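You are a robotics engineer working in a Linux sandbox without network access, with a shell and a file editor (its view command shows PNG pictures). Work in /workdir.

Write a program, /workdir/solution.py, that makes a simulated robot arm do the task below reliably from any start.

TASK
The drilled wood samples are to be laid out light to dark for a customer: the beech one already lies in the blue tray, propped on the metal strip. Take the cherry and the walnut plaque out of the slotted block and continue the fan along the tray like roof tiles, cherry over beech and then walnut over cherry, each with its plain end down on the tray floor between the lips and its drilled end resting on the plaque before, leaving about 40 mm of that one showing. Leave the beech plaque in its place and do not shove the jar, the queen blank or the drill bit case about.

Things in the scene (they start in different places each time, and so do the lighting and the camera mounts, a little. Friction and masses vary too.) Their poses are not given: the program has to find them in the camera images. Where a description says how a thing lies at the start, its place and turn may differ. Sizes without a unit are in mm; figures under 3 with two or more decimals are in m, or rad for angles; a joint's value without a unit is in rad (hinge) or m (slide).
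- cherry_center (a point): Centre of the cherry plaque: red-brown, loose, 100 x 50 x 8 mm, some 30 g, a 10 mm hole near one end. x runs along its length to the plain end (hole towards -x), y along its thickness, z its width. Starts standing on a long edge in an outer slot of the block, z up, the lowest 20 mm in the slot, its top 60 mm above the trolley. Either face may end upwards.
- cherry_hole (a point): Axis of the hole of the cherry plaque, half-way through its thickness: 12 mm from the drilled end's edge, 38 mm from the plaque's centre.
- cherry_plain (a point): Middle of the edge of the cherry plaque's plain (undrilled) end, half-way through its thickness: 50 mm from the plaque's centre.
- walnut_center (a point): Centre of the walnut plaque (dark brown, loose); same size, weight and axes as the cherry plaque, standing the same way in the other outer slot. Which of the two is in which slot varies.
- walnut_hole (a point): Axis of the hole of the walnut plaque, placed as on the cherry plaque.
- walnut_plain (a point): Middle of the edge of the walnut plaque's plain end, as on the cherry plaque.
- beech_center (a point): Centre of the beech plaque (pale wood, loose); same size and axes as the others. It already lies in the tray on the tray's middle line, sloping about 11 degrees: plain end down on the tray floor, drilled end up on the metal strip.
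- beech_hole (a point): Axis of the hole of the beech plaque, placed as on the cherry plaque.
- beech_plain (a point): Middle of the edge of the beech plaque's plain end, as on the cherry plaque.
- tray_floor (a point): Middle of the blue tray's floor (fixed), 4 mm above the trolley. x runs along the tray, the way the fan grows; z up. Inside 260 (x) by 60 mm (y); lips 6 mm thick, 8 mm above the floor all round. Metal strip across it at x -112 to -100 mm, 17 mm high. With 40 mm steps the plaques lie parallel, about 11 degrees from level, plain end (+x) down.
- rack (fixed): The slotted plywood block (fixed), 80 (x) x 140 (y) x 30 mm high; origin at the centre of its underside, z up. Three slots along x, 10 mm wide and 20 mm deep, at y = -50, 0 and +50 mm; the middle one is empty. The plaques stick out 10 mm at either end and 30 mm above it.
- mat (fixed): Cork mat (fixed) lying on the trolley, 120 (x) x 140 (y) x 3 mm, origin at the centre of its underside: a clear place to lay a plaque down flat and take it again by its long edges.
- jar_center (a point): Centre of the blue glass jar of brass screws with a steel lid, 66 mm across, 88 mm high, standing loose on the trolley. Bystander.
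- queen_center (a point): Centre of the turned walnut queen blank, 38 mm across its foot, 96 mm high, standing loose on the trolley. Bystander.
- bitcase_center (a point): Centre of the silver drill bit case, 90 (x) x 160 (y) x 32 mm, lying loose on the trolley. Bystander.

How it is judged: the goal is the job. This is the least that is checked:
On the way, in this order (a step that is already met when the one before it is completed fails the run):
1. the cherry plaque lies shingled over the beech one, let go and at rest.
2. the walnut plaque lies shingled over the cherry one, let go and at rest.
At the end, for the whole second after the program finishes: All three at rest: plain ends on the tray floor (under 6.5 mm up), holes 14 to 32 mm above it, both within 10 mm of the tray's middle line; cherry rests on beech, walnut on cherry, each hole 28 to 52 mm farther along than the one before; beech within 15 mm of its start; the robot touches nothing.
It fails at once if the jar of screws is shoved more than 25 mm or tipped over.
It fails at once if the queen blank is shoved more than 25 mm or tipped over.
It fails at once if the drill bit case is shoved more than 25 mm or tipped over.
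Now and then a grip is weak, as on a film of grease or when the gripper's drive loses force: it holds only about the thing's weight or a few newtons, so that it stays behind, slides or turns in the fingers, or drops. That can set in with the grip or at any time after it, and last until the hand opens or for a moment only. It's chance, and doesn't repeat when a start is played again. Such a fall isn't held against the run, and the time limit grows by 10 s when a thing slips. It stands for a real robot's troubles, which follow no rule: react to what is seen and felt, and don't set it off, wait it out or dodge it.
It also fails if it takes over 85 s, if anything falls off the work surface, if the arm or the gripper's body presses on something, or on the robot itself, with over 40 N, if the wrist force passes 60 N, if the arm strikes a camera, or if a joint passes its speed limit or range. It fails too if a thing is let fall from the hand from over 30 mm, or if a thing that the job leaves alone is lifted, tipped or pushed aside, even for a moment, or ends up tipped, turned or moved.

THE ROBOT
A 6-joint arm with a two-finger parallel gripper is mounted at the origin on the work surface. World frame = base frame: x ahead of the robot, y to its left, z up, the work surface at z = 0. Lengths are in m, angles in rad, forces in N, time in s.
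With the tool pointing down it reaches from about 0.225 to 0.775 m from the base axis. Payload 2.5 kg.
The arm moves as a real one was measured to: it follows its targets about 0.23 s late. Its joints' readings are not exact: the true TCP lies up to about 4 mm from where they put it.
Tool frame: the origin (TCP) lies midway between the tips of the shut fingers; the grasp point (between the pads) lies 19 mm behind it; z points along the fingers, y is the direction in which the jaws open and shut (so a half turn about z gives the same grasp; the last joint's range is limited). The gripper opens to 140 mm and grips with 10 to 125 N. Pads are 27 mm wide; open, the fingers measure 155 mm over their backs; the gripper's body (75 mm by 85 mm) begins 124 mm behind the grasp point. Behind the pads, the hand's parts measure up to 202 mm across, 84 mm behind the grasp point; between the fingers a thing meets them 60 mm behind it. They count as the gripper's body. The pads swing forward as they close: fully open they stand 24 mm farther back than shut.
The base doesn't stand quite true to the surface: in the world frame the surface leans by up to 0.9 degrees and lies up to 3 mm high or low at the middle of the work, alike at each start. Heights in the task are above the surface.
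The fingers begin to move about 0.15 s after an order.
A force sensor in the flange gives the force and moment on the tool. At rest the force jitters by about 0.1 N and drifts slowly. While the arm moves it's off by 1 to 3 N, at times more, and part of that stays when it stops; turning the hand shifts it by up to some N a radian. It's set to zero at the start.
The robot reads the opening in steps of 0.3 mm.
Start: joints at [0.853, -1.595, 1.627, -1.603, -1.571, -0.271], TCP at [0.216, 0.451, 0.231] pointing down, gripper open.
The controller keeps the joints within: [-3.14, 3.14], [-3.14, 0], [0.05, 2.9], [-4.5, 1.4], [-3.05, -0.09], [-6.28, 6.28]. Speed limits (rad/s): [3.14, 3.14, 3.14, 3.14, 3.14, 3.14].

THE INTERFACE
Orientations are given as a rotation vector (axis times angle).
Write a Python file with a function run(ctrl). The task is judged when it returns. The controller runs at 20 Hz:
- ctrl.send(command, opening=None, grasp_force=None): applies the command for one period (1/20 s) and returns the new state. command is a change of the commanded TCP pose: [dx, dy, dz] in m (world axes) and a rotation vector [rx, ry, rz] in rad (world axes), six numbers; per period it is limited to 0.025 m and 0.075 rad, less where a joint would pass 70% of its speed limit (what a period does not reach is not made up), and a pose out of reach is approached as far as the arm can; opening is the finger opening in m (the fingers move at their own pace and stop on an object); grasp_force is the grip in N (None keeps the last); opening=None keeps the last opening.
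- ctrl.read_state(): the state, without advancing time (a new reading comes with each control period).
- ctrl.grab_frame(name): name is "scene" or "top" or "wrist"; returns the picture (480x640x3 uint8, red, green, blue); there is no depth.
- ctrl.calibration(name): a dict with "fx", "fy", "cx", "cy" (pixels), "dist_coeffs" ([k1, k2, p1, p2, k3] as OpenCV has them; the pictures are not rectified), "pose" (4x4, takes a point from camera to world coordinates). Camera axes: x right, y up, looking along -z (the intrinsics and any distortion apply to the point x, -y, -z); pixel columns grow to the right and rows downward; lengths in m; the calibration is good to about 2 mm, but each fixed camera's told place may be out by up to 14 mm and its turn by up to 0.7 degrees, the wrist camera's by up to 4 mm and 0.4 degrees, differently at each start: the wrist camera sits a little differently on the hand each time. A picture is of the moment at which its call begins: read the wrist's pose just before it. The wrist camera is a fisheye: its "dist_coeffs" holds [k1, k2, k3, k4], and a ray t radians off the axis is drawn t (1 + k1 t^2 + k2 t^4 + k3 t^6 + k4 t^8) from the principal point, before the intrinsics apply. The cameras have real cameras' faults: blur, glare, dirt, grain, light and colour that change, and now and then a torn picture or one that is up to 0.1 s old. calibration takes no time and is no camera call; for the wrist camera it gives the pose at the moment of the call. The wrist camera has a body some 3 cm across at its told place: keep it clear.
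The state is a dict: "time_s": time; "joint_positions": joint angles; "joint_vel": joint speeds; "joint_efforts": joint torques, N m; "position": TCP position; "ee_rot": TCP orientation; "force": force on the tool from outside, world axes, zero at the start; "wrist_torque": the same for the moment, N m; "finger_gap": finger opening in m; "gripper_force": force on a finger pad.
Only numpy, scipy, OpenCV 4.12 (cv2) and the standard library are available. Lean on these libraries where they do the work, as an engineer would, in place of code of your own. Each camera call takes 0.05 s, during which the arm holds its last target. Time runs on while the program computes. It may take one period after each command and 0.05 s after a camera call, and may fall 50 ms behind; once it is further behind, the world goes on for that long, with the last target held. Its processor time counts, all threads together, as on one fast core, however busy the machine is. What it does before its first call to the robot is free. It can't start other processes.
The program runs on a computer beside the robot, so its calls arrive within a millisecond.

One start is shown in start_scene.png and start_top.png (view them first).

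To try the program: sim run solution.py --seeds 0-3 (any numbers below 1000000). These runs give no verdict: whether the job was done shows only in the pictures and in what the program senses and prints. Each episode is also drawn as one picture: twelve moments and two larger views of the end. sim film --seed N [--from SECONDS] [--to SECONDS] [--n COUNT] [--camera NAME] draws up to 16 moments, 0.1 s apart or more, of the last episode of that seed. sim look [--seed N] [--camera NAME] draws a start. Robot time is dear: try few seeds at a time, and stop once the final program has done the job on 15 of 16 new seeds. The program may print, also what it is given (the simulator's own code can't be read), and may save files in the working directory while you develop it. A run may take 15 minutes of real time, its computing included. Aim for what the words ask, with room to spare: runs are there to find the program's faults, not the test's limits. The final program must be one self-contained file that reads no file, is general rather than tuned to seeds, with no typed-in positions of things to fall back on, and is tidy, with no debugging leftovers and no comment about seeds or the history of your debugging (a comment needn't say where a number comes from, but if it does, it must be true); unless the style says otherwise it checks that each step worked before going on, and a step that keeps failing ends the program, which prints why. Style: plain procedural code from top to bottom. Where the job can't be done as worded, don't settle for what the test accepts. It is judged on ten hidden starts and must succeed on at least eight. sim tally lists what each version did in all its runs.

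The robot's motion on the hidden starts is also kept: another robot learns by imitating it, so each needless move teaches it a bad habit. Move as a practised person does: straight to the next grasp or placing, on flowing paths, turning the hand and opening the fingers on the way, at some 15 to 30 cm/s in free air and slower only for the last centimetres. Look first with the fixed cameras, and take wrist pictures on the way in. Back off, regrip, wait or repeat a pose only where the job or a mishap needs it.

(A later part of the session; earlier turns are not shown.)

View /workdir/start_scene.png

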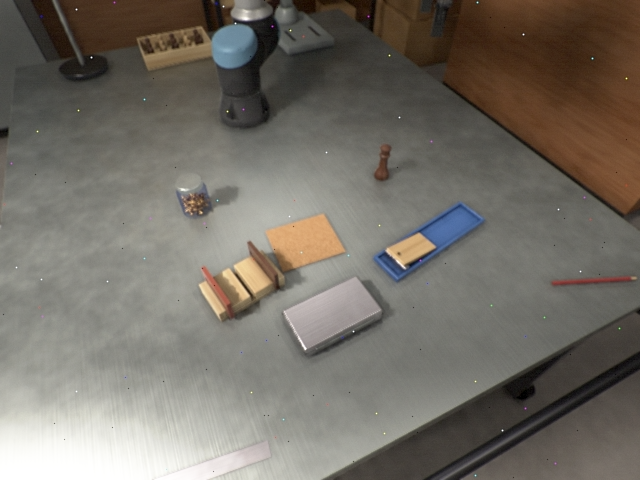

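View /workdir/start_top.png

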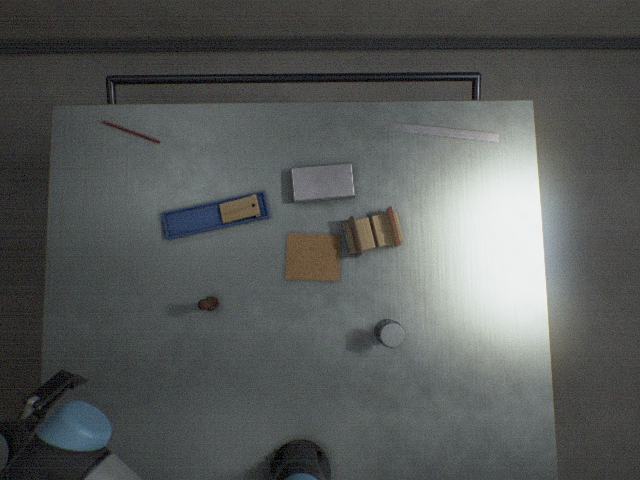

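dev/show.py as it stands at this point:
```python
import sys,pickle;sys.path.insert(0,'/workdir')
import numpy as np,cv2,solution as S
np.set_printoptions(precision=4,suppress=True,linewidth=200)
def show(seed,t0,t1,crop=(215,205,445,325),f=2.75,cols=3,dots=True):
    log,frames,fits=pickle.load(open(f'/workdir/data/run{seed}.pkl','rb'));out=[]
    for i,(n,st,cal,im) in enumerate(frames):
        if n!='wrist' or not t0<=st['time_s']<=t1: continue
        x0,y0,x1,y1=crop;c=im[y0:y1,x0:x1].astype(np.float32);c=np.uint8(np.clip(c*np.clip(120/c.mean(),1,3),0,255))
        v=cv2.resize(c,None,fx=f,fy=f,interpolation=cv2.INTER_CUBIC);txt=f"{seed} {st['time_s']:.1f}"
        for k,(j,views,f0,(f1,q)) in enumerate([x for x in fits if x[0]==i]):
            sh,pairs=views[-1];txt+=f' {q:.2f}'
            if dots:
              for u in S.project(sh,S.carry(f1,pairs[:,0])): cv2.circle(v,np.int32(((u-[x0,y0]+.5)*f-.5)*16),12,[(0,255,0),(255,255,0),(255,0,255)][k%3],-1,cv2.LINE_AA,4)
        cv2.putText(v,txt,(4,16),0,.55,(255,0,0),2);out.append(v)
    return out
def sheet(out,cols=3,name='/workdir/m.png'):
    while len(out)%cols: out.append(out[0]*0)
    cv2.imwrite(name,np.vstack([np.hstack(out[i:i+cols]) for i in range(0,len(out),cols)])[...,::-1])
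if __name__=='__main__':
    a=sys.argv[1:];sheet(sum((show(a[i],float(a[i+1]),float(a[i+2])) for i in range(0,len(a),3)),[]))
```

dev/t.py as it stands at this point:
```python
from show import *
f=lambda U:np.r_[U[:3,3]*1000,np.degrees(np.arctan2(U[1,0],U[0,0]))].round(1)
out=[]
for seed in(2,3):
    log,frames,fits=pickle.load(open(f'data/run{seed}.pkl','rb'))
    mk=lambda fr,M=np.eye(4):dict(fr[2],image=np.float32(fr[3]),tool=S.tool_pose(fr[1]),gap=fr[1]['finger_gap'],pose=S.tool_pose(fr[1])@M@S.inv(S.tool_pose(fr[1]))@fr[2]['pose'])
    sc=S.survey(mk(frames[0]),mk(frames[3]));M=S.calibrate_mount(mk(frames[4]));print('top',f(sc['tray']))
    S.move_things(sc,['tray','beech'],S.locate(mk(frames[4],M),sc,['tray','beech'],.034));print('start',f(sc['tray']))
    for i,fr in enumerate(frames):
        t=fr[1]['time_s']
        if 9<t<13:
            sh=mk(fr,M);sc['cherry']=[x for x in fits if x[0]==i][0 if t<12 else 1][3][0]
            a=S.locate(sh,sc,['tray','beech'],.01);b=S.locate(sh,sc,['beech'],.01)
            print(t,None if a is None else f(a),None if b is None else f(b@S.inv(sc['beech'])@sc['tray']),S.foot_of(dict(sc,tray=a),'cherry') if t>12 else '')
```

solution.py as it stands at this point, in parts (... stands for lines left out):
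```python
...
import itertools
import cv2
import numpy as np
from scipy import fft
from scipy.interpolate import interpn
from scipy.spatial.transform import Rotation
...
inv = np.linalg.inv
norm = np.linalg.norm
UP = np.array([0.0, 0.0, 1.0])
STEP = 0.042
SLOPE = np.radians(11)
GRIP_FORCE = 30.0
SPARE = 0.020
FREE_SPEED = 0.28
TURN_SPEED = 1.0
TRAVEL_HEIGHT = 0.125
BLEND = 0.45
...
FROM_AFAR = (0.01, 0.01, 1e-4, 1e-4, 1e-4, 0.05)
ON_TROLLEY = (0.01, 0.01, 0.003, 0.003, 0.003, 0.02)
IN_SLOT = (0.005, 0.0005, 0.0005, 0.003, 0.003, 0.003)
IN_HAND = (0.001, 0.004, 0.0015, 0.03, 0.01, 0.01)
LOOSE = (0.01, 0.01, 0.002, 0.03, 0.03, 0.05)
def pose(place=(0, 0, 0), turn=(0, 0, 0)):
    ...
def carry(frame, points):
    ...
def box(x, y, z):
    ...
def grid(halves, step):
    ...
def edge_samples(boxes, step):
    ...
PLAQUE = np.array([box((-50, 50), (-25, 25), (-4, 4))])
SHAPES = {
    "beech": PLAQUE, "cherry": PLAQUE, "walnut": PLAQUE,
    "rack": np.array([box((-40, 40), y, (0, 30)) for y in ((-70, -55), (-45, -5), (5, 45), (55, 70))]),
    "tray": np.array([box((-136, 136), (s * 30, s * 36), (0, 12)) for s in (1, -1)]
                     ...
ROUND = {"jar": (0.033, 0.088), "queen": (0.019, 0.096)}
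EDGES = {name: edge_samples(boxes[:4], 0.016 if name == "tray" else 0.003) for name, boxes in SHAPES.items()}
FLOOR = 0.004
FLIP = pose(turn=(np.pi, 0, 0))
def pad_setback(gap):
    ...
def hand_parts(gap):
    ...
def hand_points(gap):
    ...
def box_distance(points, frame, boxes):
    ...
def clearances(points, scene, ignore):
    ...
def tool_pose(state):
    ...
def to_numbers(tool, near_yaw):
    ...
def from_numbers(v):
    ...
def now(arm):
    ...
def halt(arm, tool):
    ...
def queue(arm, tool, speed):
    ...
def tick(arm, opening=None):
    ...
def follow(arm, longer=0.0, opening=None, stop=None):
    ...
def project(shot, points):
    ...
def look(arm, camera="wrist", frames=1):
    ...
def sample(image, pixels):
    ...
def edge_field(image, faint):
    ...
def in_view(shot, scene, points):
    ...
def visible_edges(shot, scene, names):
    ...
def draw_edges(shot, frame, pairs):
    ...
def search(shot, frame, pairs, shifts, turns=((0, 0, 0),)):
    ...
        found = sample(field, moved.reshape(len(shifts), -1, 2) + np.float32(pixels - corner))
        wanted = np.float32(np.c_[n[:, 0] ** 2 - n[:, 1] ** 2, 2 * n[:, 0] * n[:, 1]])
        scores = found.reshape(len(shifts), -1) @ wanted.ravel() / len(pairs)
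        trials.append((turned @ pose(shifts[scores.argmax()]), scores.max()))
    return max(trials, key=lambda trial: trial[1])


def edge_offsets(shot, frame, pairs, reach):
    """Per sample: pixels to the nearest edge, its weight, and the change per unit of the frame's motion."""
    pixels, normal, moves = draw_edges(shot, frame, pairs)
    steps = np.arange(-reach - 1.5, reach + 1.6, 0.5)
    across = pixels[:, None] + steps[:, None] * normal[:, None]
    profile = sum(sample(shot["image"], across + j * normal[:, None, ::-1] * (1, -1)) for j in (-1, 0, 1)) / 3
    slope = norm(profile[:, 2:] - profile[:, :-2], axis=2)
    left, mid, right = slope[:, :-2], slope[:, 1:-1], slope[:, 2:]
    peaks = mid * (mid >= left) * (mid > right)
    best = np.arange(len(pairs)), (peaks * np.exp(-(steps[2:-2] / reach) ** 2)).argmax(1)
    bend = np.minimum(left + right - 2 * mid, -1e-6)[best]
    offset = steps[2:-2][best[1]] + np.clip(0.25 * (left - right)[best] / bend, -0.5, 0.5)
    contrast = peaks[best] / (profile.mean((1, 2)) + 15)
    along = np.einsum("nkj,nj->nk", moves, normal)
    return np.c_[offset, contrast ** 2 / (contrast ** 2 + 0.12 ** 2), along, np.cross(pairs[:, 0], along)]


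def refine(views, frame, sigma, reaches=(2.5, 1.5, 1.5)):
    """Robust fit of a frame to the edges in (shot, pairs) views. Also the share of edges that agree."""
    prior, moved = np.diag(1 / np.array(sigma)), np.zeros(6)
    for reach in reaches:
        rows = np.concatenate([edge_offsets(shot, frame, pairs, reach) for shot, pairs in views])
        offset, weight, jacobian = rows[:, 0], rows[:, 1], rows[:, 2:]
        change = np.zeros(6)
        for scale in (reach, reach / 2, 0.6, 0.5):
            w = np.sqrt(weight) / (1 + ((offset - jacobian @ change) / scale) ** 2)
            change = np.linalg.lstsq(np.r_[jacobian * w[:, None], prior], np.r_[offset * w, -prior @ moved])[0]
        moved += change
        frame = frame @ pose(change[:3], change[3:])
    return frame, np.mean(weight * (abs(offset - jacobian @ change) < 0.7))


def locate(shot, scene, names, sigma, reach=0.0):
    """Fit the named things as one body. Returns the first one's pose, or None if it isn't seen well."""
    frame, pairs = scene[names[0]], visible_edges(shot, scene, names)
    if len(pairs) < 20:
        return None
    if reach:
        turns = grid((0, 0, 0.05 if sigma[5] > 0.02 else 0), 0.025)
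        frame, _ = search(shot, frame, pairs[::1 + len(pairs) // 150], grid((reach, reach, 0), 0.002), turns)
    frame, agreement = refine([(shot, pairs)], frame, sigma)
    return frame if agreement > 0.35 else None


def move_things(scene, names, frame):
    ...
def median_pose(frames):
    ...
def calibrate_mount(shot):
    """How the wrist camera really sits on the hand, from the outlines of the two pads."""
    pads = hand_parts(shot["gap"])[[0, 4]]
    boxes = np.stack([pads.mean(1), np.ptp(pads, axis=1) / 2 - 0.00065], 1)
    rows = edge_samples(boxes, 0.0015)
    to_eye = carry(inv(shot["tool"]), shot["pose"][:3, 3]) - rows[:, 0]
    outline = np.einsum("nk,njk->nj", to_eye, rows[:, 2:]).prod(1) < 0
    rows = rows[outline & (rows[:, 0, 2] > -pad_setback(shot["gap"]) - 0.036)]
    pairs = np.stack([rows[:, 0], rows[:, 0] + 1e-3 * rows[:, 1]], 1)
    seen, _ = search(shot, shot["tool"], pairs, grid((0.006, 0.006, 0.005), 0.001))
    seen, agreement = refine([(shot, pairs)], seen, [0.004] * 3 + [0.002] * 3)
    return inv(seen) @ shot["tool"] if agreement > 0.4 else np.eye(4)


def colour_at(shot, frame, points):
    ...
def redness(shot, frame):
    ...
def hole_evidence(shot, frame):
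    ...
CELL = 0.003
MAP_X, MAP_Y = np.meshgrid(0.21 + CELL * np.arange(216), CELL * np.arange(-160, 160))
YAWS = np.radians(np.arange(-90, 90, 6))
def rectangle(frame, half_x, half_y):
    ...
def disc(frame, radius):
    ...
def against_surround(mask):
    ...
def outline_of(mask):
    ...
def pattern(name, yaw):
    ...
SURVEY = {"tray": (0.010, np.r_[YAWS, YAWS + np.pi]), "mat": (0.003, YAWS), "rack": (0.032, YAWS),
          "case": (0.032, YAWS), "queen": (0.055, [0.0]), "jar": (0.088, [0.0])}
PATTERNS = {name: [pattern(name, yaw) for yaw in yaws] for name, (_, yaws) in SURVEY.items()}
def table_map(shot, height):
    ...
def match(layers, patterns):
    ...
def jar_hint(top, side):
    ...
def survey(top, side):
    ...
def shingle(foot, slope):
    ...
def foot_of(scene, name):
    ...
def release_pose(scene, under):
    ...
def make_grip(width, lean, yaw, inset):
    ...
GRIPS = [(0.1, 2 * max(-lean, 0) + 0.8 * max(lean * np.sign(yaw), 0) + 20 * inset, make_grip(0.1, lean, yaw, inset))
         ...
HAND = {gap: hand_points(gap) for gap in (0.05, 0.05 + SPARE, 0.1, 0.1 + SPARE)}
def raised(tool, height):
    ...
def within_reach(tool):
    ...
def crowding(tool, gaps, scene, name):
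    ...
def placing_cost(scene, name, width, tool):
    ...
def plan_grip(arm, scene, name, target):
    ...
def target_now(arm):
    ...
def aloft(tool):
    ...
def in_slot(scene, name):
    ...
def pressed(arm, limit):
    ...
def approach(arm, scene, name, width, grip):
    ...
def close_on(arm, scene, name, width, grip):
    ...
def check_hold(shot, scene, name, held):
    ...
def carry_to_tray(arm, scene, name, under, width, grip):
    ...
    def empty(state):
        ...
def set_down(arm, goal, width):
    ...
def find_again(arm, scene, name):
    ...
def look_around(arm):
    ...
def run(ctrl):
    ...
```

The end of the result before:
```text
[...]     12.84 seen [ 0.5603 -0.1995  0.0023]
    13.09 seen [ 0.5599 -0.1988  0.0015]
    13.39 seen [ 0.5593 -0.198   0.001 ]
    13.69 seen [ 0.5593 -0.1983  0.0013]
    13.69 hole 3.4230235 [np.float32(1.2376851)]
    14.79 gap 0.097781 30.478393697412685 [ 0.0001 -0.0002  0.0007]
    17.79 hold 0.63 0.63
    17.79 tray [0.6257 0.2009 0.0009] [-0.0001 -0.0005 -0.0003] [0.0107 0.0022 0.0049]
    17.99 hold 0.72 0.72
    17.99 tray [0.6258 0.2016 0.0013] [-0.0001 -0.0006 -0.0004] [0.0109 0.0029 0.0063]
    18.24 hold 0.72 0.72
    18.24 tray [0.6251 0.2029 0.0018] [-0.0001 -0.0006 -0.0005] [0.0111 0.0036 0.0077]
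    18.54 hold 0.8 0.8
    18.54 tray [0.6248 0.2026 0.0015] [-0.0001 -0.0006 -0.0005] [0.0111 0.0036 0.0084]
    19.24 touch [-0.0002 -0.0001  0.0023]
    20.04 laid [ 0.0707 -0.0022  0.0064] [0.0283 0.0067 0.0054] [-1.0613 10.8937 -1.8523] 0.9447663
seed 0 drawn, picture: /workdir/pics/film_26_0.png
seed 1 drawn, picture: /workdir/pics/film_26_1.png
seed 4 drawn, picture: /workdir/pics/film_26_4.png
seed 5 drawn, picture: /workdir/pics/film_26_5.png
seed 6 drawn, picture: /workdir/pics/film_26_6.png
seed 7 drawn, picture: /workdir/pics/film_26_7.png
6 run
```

```bash
cd /workdir; python3 dev/show.py 7 8 11 1 9 12 0 8 11.5 5 20 22
```

View /workdir/m.png

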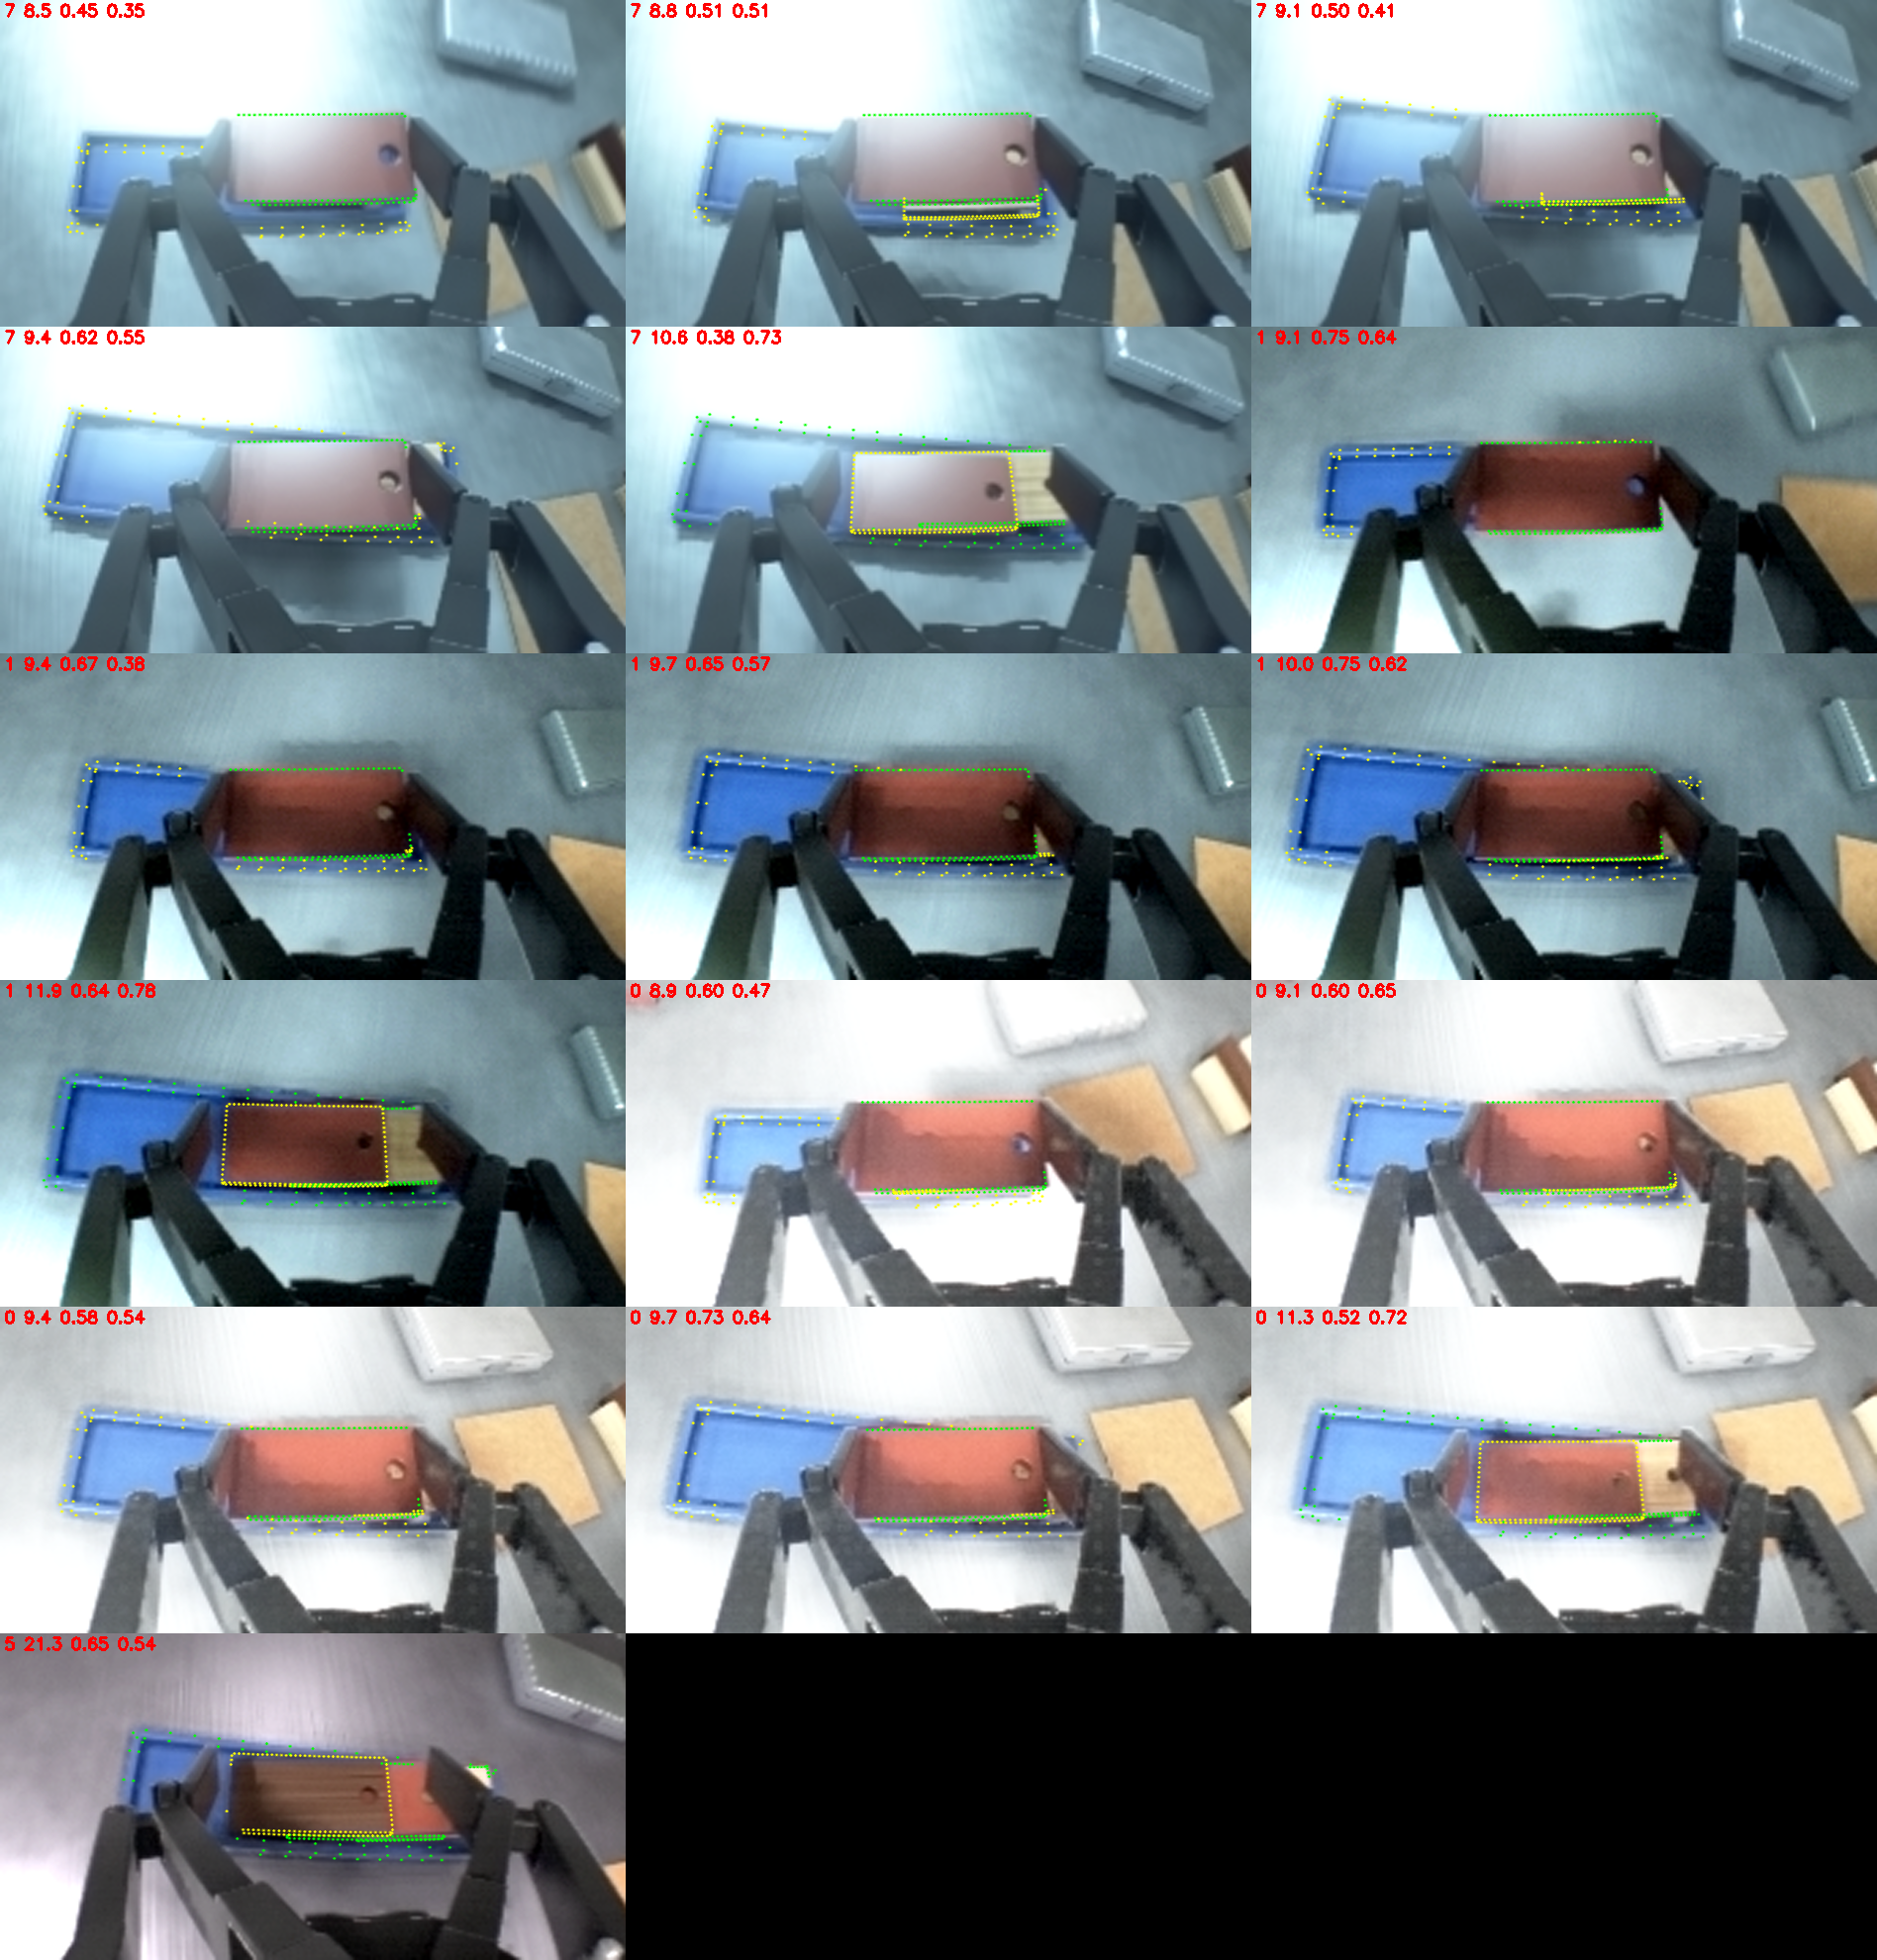

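```bash
cd /workdir; cat > dev/t.py <<'E'
from show import *
for seed in(0,4,5,6):
    log=pickle.load(open(f'data/run{seed}.pkl','rb'))[0]
    F=np.array([s['force'] for c,o,s in log]);i=np.linalg.norm(F,axis=1).argmax()
    print(seed,[(round(s['time_s'],2),round(s['position'][2]*1000,1),round(s['finger_gap']*1000),s['force'].round().tolist()) for c,o,s in log[i-4:i+4]].__repr__().replace('np.float64',''))
def ring(shot,frame):
    side=np.sign(S.carry(S.inv(frame),shot['pose'][:3,3])[2]);a=np.linspace(0,2*np.pi,16,endpoint=False)
    circ=np.c_[np.cos(a),np.sin(a),0*a];out=[]
    L=np.log(shot['image']+15)
    for e in(-1,1):
        c=np.array([e*.038,0,side*.003])+S.grid((.002,.002,0),.001)
        col=lambda r:S.sample(L,S.project(shot,S.carry(frame,c[:,None]+r*circ)))
        inner,outer=np.concatenate([col(.001),col(.003)],1),col(.008)
        face=np.median(outer,1)[:,None]
        out.append((S.norm(inner-face,axis=2).mean(1)-np.median(S.norm(outer-face,axis=2),1)*1.5).max())
    return out
for seed in(0,1,2,3,4,5,6,7):
    log,frames,fits=pickle.load(open(f'data/run{seed}.pkl','rb'));row=[]
    for j,views,f0,(f1,q) in fits:
        sh,pairs=views[0]
        if len(sh['dist_coeffs'])==4 and abs(abs(pairs[:,0]).max(0)-[.05,.025,.004]).max()<.002:
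            sh=dict(sh,image=np.float32(frames[j][3]));r=ring(sh,f1);kind='slot' if abs(f1[2,2])<.3 else 'held' if sh['gap']<.1 else 'laid'
            row.append(f"{kind} {S.hole_evidence(sh,f1):.2f}|{r[0]:.2f},{r[1]:.2f}")
    print(seed,'  '.join(row))
E
python3 dev/t.py
```

```text
0 [(10.47, (18.6), 98, [5.0, -5.0, 4.0]), (10.52, (17.7), 98, [4.0, -5.0, 4.0]), (10.57, (17.2), 98, [-4.0, -4.0, 13.0]), (10.62, (16.9), 98, [-12.0, -4.0, 20.0]), (10.67, (16.8), 98, [-14.0, -4.0, 23.0]), (10.72, (17.0), 98, [-11.0, -5.0, 19.0]), (10.77, (16.9), 108, [4.0, -5.0, 5.0]), (10.82, (16.7), 114, [4.0, -6.0, 4.0])]
4 [(10.43, (18.9), 98, [-1.0, 5.0, -3.0]), (10.48, (17.9), 98, [0.0, 5.0, -2.0]), (10.53, (17.1), 98, [-3.0, 5.0, 1.0]), (10.58, (16.7), 98, [-11.0, 5.0, 9.0]), (10.63, (16.5), 98, [-15.0, 5.0, 13.0]), (10.68, (16.7), 98, [-12.0, 4.0, 10.0]), (10.73, (16.6), 108, [0.0, 4.0, -3.0]), (10.78, (16.5), 114, [-0.0, 5.0, -4.0])]
5 [(10.57, (19.4), 98, [-1.0, 0.0, -1.0]), (10.62, (18.4), 98, [-1.0, 1.0, -1.0]), (10.68, (17.7), 98, [-5.0, 1.0, 5.0]), (10.72, (17.3), 98, [-10.0, -0.0, 11.0]), (10.78, (17.3), 98, [-13.0, -1.0, 14.0]), (10.82, (17.4), 98, [-10.0, -0.0, 11.0]), (10.88, (17.3), 108, [-1.0, -0.0, 0.0]), (10.93, (17.2), 114, [-1.0, -0.0, -0.0])]
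6 [(10.4, (19.7), 98, [1.0, -4.0, 3.0]), (10.45, (18.8), 98, [1.0, -3.0, 3.0]), (10.5, (18.0), 98, [-0.0, -3.0, 7.0]), (10.55, (17.7), 98, [-9.0, -3.0, 15.0]), (10.6, (17.5), 98, [-14.0, -4.0, 20.0]), (10.65, (17.7), 98, [-11.0, -4.0, 16.0]), (10.7, (17.6), 108, [1.0, -3.0, 5.0]), (10.75, (17.6), 114, [1.0, -4.0, 4.0])]
0 slot 0.71|0.63,0.05  held 0.28|0.23,-0.06  held -0.08|0.09,-0.11  held -0.17|0.26,-0.07  held -0.14|0.16,-0.11  laid 0.22|0.07,-0.01  slot 1.03|0.90,0.03  held 1.21|1.32,0.01  held -0.21|-0.07,-0.06  held 0.04|0.14,-0.09  held 0.39|0.46,-0.05  laid 0.09|0.08,0.01
1 slot 1.34|1.01,0.10  held 0.36|0.41,-0.02  held 0.12|0.35,-0.12  held -0.07|0.14,-0.15  held 0.37|-0.09,-0.14  laid 0.57|0.95,-0.05  slot 1.62|1.34,0.06  held 0.76|1.11,-0.12  held -0.08|0.08,-0.18  held 0.34|0.34,-0.28  held 0.79|0.95,-0.37  laid 0.87|0.91,0.00
2 slot 1.68|1.68,0.03  held -0.12|0.35,-0.06  held -0.02|0.40,-0.11  held -0.06|0.35,-0.13  held 0.26|0.55,-0.13  laid -0.02|0.36,0.11  slot 1.32|1.47,0.02  held 0.12|0.64,-0.01  held 0.23|0.72,-0.05  held 0.24|0.68,-0.06  held 0.51|0.71,-0.07  laid 0.13|0.70,0.07
3 slot 1.55|1.23,0.00  held 0.10|0.89,0.00  held 0.07|1.10,0.02  held 0.09|1.24,0.01  held 0.11|1.07,0.01  laid 0.65|1.32,-0.16  slot 1.92|1.74,0.01  held 0.73|1.11,-0.07  held 0.61|0.76,-0.03  held 0.14|0.62,0.02  held 1.27|1.39,0.03  laid 1.04|1.62,0.02
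4 slot 0.58|0.49,0.22  held 0.83|0.97,-0.10  held 1.16|1.37,-0.09  held 1.01|1.24,-0.06  held 0.51|0.71,-0.08  laid 0.71|0.94,0.00  slot 2.03|1.79,0.13  held 1.62|2.03,-0.27  held 0.40|0.76,-0.30  held 0.19|0.58,-0.30  held -0.24|0.08,-0.29  laid 1.10|1.58,-0.07
5 slot 1.71|1.59,0.01  held 0.41|0.57,-0.09  held -0.73|0.16,-0.18  held -0.75|0.20,-0.33  held -0.71|0.29,-0.38  laid 0.03|0.31,-0.01  slot 2.79|2.56,0.09  held 0.01|0.58,-0.04  held -0.78|0.40,-0.13  held -0.94|0.36,-0.28  held -0.81|0.43,-0.26  laid -0.60|0.63,0.05
6 slot 1.23|0.98,0.07  held 0.09|-0.05,0.02  held 0.40|0.64,0.02  held 0.19|0.54,-0.07  held 0.05|-0.08,-0.07  laid 0.13|0.11,-0.01  slot 0.83|0.92,0.19  held 0.22|0.73,-0.04  held 0.02|0.18,-0.06  held -0.14|0.09,-0.07  held 0.36|-0.07,0.02  laid 0.87|0.89,0.03
7 slot 0.57|0.59,-0.02  held 0.54|0.50,-0.13  held 0.16|0.47,-0.14  held 0.04|0.38,-0.12  held 0.08|0.44,-0.13  laid 1.00|0.86,-0.10  slot 1.57|1.82,-0.20  held 0.32|0.64,-0.09  held 0.09|0.39,-0.07  held 0.13|0.46,-0.07  held 0.28|0.43,-0.08  laid 0.94|0.85,-0.03
```

```bash
cd /workdir; cat > dev/t.py <<'E'
from show import *
for seed in range(8):
    log,frames,fits=pickle.load(open(f'data/run{seed}.pkl','rb'))
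    mk=lambda fr:dict(fr[2],image=np.float32(fr[3]),tool=S.tool_pose(fr[1]),gap=fr[1]['finger_gap'])
    sc=S.survey(mk(frames[0]),mk(frames[3]));o={}
    laid=[(j,v[0][0],f1) for j,v,f0,(f1,q) in fits if len(v[0][0]['dist_coeffs'])==4 and abs(abs(v[0][1][:,0]).max(0)-[.05,.025,.004]).max()<.002 and abs(f1[2,2])>.9 and v[0][0]['gap']>.1]
    for n,(j,sh,f1) in zip(('cherry','walnut'),laid):
        sh=dict(sh,image=np.float32(frames[j][3]));o[n]=np.median(S.colour_at(sh,f1,S.grid((.025,.015,0),.003)),0)
        if n=='cherry':
            o['beech']=np.median(S.colour_at(sh,f1,S.grid((.005,.015,0),.003)+[-.06,0,0]),0)
            o['table']=np.median(S.colour_at(sh,f1,S.grid((.15,.03,0),.005)+[0,-.1,0]),0)
    top=mk(frames[0]);o['mat']=np.median(S.colour_at(sh,sc['mat'],S.grid((.03,.03,0),.005)),0)
    w=np.log(o['table']+10);w-=w.mean();m=np.log(o['mat']+10).mean()
    def F(c): l=np.log(c+10)-w;return f"rg{l[0]-l[1]:5.2f} gb{l[1]-l[2]:5.2f} l{l.mean()-m:5.2f}"
    print(seed,' | '.join(k[0]+' '+F(c) for k,c in o.items()))
E
python3 dev/t.py
```

```text
0 c rg 0.43 gb 0.06 l-0.52 | b rg 0.17 gb 0.21 l-0.11 | t rg 0.00 gb 0.00 l 0.13 | w rg 0.19 gb 0.07 l-0.82 | m rg 0.12 gb 0.26 l 0.00
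1 c rg 0.68 gb 0.15 l-0.79 | b rg 0.24 gb 0.34 l-0.31 | t rg 0.00 gb 0.00 l-0.00 | w rg 0.27 gb 0.13 l-0.89 | m rg 0.32 gb 0.36 l-0.00
2 c rg 0.48 gb 0.09 l-0.18 | b rg 0.19 gb 0.27 l 0.30 | t rg 0.00 gb 0.00 l 0.07 | w rg 0.20 gb 0.09 l-0.27 | m rg 0.26 gb 0.31 l 0.00
3 c rg 0.37 gb 0.11 l-0.00 | b rg 0.16 gb 0.27 l 0.32 | t rg 0.00 gb 0.00 l 0.07 | w rg 0.20 gb 0.14 l-0.21 | m rg 0.24 gb 0.30 l 0.00
4 c rg 0.51 gb 0.19 l-0.71 | b rg 0.16 gb 0.30 l 0.14 | t rg 0.00 gb 0.00 l-0.14 | w rg 0.21 gb 0.19 l-0.91 | m rg 0.22 gb 0.34 l 0.00
5 c rg 0.55 gb 0.19 l 0.91 | b rg 0.15 gb 0.30 l 1.48 | t rg 0.00 gb 0.00 l 1.15 | w rg 0.27 gb 0.24 l 0.65 | m rg 0.04 gb 0.08 l 0.00
6 c rg 0.57 gb 0.16 l-0.87 | b rg 0.22 gb 0.32 l-0.42 | t rg 0.00 gb 0.00 l-0.17 | w rg 0.21 gb 0.17 l-0.88 | m rg 0.23 gb 0.37 l 0.00
7 c rg 0.10 gb-0.04 l 0.66 | b rg 0.04 gb 0.15 l 0.73 | t rg 0.00 gb 0.00 l 1.02 | w rg-0.03 gb-0.02 l 0.58 | m rg-0.15 gb-0.10 l 0.00
```

```bash
cd /workdir; cat > dev/t.py <<'E'
from show import *
k=dict(crop=(250,170,410,290),f=3)
sheet(show(0,3,5,**k)+show(0,13,15,**k)+show(5,3,5,**k)+show(5,13,15,**k),4)
E
python3 dev/t.py
```

View /workdir/m.png

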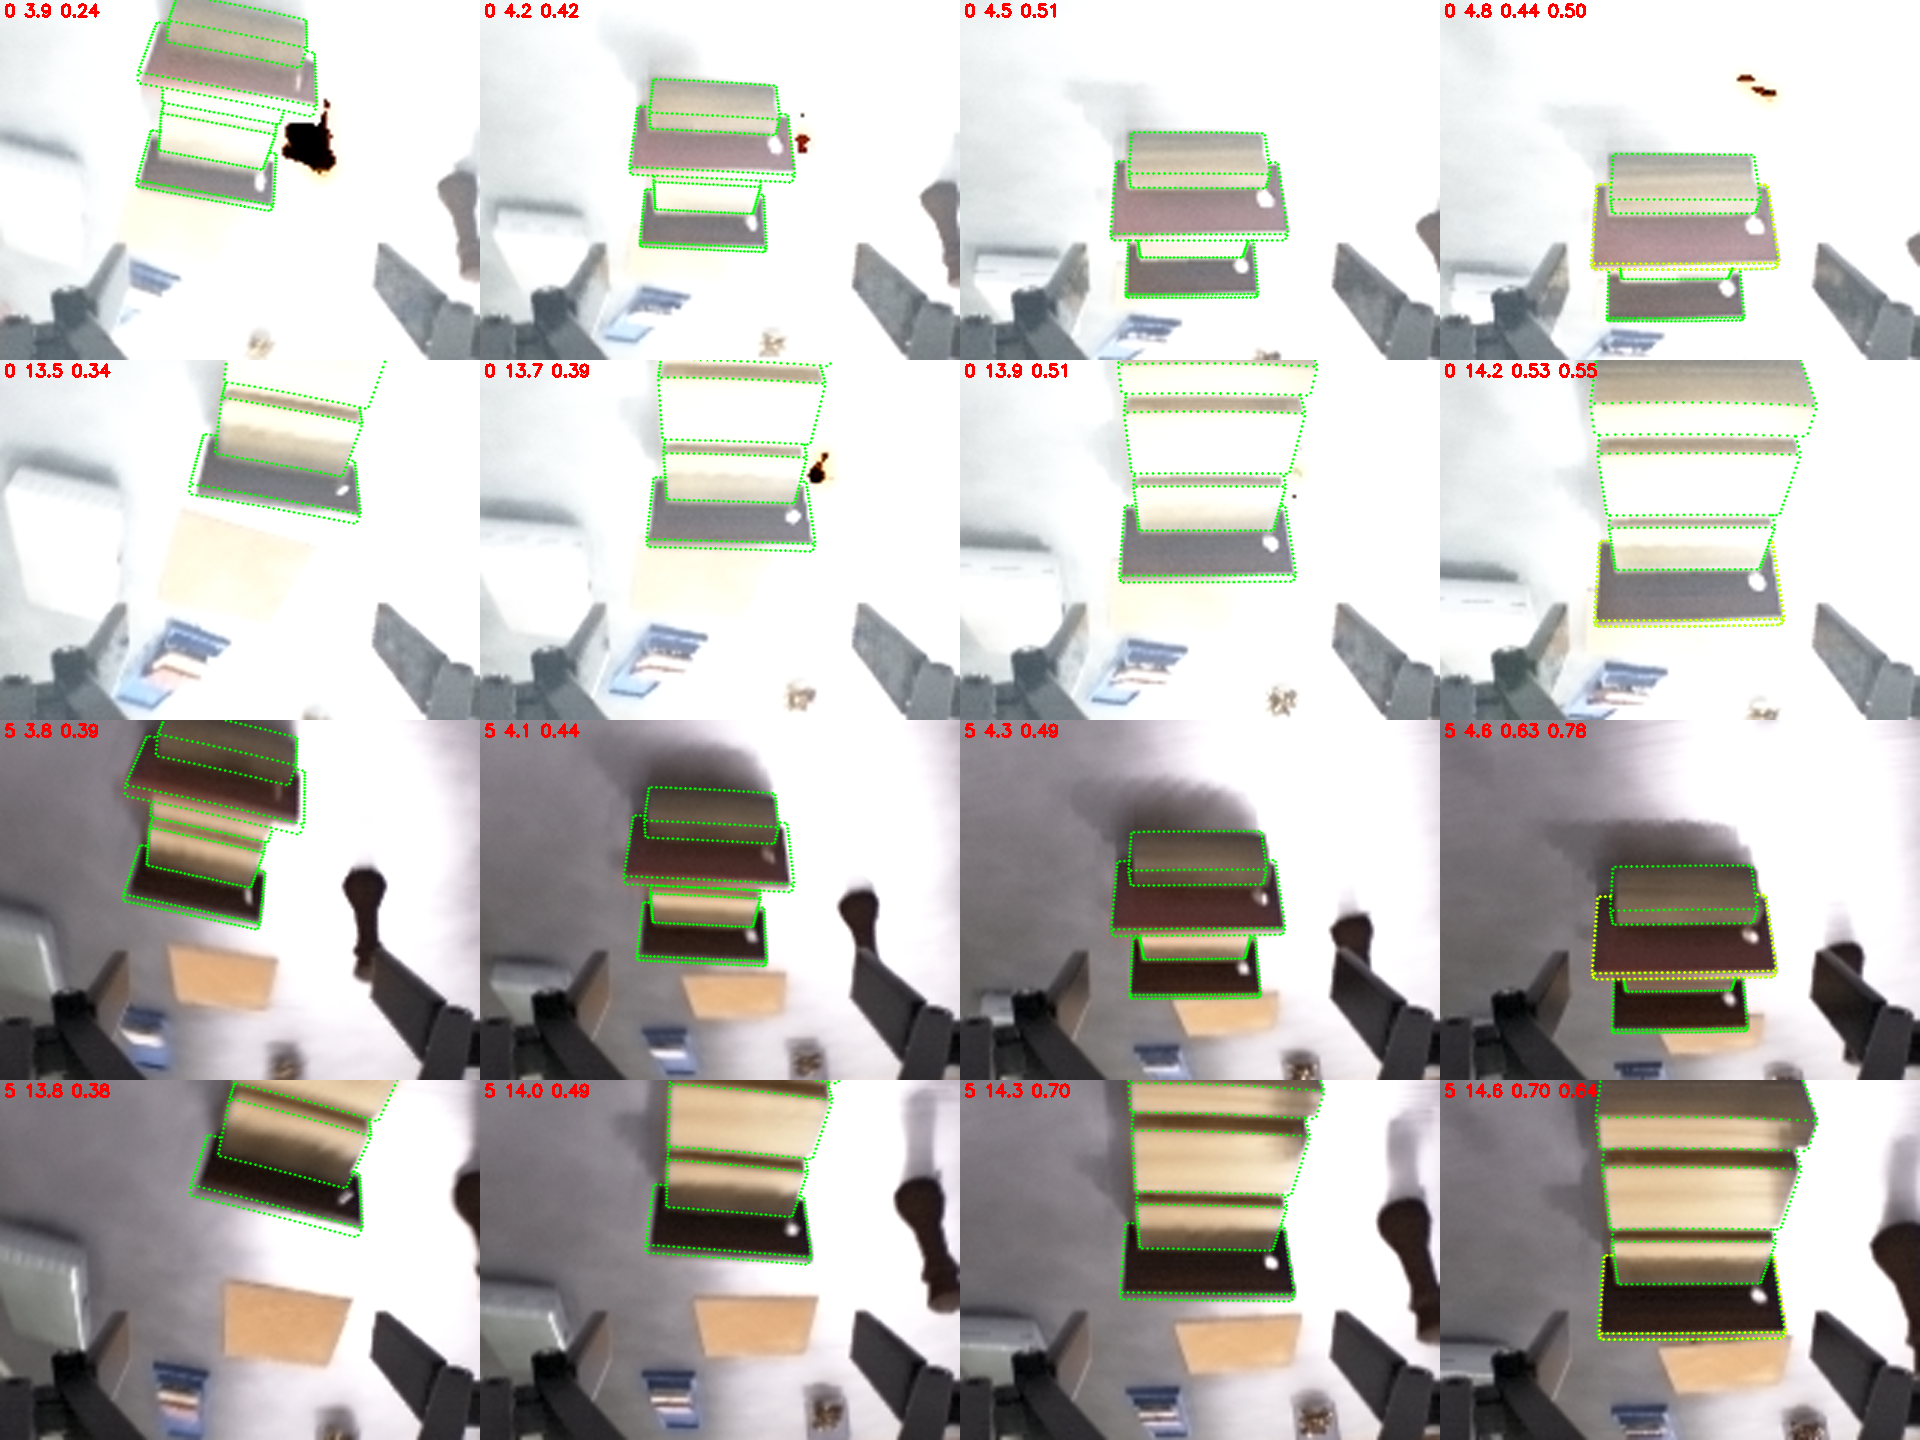

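```bash
cd /workdir; python3 - <<'E'
s=open('solution.py').read()
a=s.index('def edge_offsets');b=s.index('def locate')
s=s[:a]+'''def edge_offsets(shot, frame, pairs, reach):
    """Per sample: pixels to the nearest edge, a weight, and how it shifts with the frame and with glare."""
    pixels, normal, moves = draw_edges(shot, frame, pairs)
    steps = np.arange(-reach - 1.5, reach + 1.6, 0.5)
    across = pixels[:, None] + steps[:, None] * normal[:, None]
    profile = sum(sample(shot["image"], across + j * normal[:, None, ::-1] * (1, -1)) for j in (-1, 0, 1)) / 3
    rise = profile[:, 2:] - profile[:, :-2]
    slope = norm(rise, axis=2)
    left, mid, right = slope[:, :-2], slope[:, 1:-1], slope[:, 2:]
    peaks = mid * (mid >= left) * (mid > right)
    best = np.arange(len(pairs)), (peaks * np.exp(-(steps[2:-2] / reach) ** 2)).argmax(1)
    bend = np.minimum(left + right - 2 * mid, -1e-6)[best]
    offset = steps[2:-2][best[1]] + np.clip(0.25 * (left - right)[best] / bend, -0.5, 0.5)
    contrast = peaks[best] / (profile.mean((1, 2)) + 15)
    bleed = -np.tanh(2 * rise[:, 1:-1][best].mean(1) / (mid[best] + 1e-6)) * (profile.mean(2).max(1) / 255) ** 2
    along = np.einsum("nkj,nj->nk", moves, normal)
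    return np.c_[offset, contrast ** 2 / (contrast ** 2 + 0.12 ** 2), along, np.cross(pairs[:, 0], along), bleed]


def refine(views, frame, sigma, bleed=0.5):
    """Robust fit of a frame to the edges in (shot, pairs) views. Also the share of edges that agree.

    A seventh unknown, of about `bleed` pixels, is how far bright patches bleed into dark ones.
    """
    prior, moved = np.diag(1 / np.r_[sigma, bleed]), np.zeros(7)
    for reach in (2.5, 2.0, 1.5, 1.5):
        rows = np.concatenate([edge_offsets(shot, frame, pairs, reach) for shot, pairs in views])
        offset, weight, jacobian = rows[:, 0] - moved[6] * rows[:, 8], rows[:, 1], rows[:, 2:]
        change = np.zeros(7)
        for scale in (reach, reach / 2, 0.6, 0.5):
            w = np.sqrt(weight) / (1 + ((offset - jacobian @ change) / scale) ** 2)
            change = np.linalg.lstsq(np.r_[jacobian * w[:, None], prior], np.r_[offset * w, -prior @ moved])[0]
        moved += change
        frame = frame @ pose(change[:3], change[3:6])
    return frame, np.mean(weight * (abs(offset - jacobian @ change) < 0.7))


'''+s[b:]
s=s.replace("[0.004] * 3 + [0.002] * 3)","[0.004] * 3 + [0.002] * 3, bleed=0.1)")
open('solution.py','w').write(s)
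E
cat > dev/t.py <<'E'
from show import *
for seed in(0,1,4,5,6,7):
    log,frames,fits=pickle.load(open(f'data/run{seed}.pkl','rb'))
    for b in(1e-3,.5):
      row=[]
      for j,views,f0,(f1,q) in fits:
        sh,pairs=views[0]
        if len(sh['dist_coeffs'])==4 and abs(abs(pairs[:,0,1]).max()-.07)<.002:
            f0=f0.copy();sh=dict(sh,image=np.float32(frames[j][3]));F,q=S.refine([(sh,pairs)],f0,S.ON_TROLLEY,b)
            row.append(f"{F[1,3]*1000:6.1f},{F[2,3]*1000:4.1f}({q:.2f})")
      print(seed,b and round(b,1),*row)
E
python3 dev/t.py
```

```text
0 0.0 -257.4,-2.8(0.25) -251.9,-3.4(0.42) -251.5,-2.5(0.51) -251.5,-2.7(0.44) -257.4,-2.0(0.33) -257.0,-1.1(0.40) -256.7,-0.4(0.51) -256.5,-0.2(0.53)
0 0.5 -258.4, 0.4(0.36) -255.8,-0.5(0.54) -254.1,-1.2(0.62) -254.9,-0.7(0.58) -256.6,-1.5(0.51) -256.4,-0.5(0.58) -256.6,-0.0(0.65) -256.5, 0.1(0.66)
1 0.0 -296.2, 3.4(0.56) -295.9, 0.2(0.58) -296.6, 2.9(0.66) -296.1, 2.0(0.65) -298.1, 0.0(0.43) -296.4, 1.1(0.58) -296.4, 2.3(0.78) -296.1, 2.0(0.81)
1 0.5 -296.1, 3.3(0.56) -296.0, 0.2(0.58) -296.6, 2.9(0.66) -296.2, 2.0(0.66) -298.3, 0.4(0.41) -296.3, 1.0(0.59) -296.4, 2.3(0.78) -296.1, 1.9(0.81)
4 0.0 -285.6, 2.6(0.46) -285.1, 1.8(0.48) -285.1, 0.8(0.66) -284.9, 1.3(0.78) -288.3, 1.5(0.46) -288.9, 2.0(0.75) -289.6, 0.9(0.68) -289.2, 1.4(0.62)
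4 0.5 -285.6, 2.5(0.47) -284.9, 2.0(0.48) -285.2, 0.9(0.66) -284.8, 1.2(0.78) -289.3, 1.0(0.55) -288.9, 1.8(0.76) -289.1, 0.7(0.66) -287.9, 1.6(0.81)
5 0.0 -292.6, 2.3(0.41) -294.1, 1.8(0.44) -290.0,-0.9(0.50) -289.3,-0.4(0.63) -290.7, 1.3(0.38) -291.2,-1.2(0.50) -290.8,-0.3(0.70) -290.6,-0.0(0.70)
5 0.5 -292.4, 1.9(0.42) -293.8, 1.8(0.47) -290.8,-0.1(0.50) -291.1, 0.5(0.64) -289.8,-2.7(0.47) -290.8,-0.3(0.65) -290.9, 0.0(0.72) -290.7, 0.2(0.69)
6 0.0 -287.1, 1.2(0.41) -285.7, 1.4(0.49) -285.6, 1.9(0.57) -286.8, 1.8(0.62) -287.3, 1.4(0.47) -286.1, 0.9(0.57) -286.1, 1.5(0.66) -286.0, 1.6(0.68)
6 0.5 -287.0, 1.1(0.42) -285.7, 1.4(0.50) -285.8, 2.0(0.57) -286.9, 1.9(0.62) -287.2, 1.4(0.47) -286.0, 0.9(0.58) -286.2, 1.6(0.66) -286.0, 1.6(0.68)
7 0.0 -198.8, 2.3(0.45) -199.0, 1.9(0.59) -198.7, 2.0(0.68) -198.2, 1.8(0.69) -199.4, 2.3(0.54) -198.8, 1.5(0.66) -198.1, 1.0(0.69) -198.3, 1.3(0.75)
7 0.5 -198.8, 2.2(0.44) -199.1, 2.2(0.61) -198.7, 2.0(0.67) -198.3, 1.8(0.70) -199.3, 2.1(0.65) -198.4, 1.1(0.69) -197.7, 0.6(0.69) -198.1, 1.2(0.75)
```

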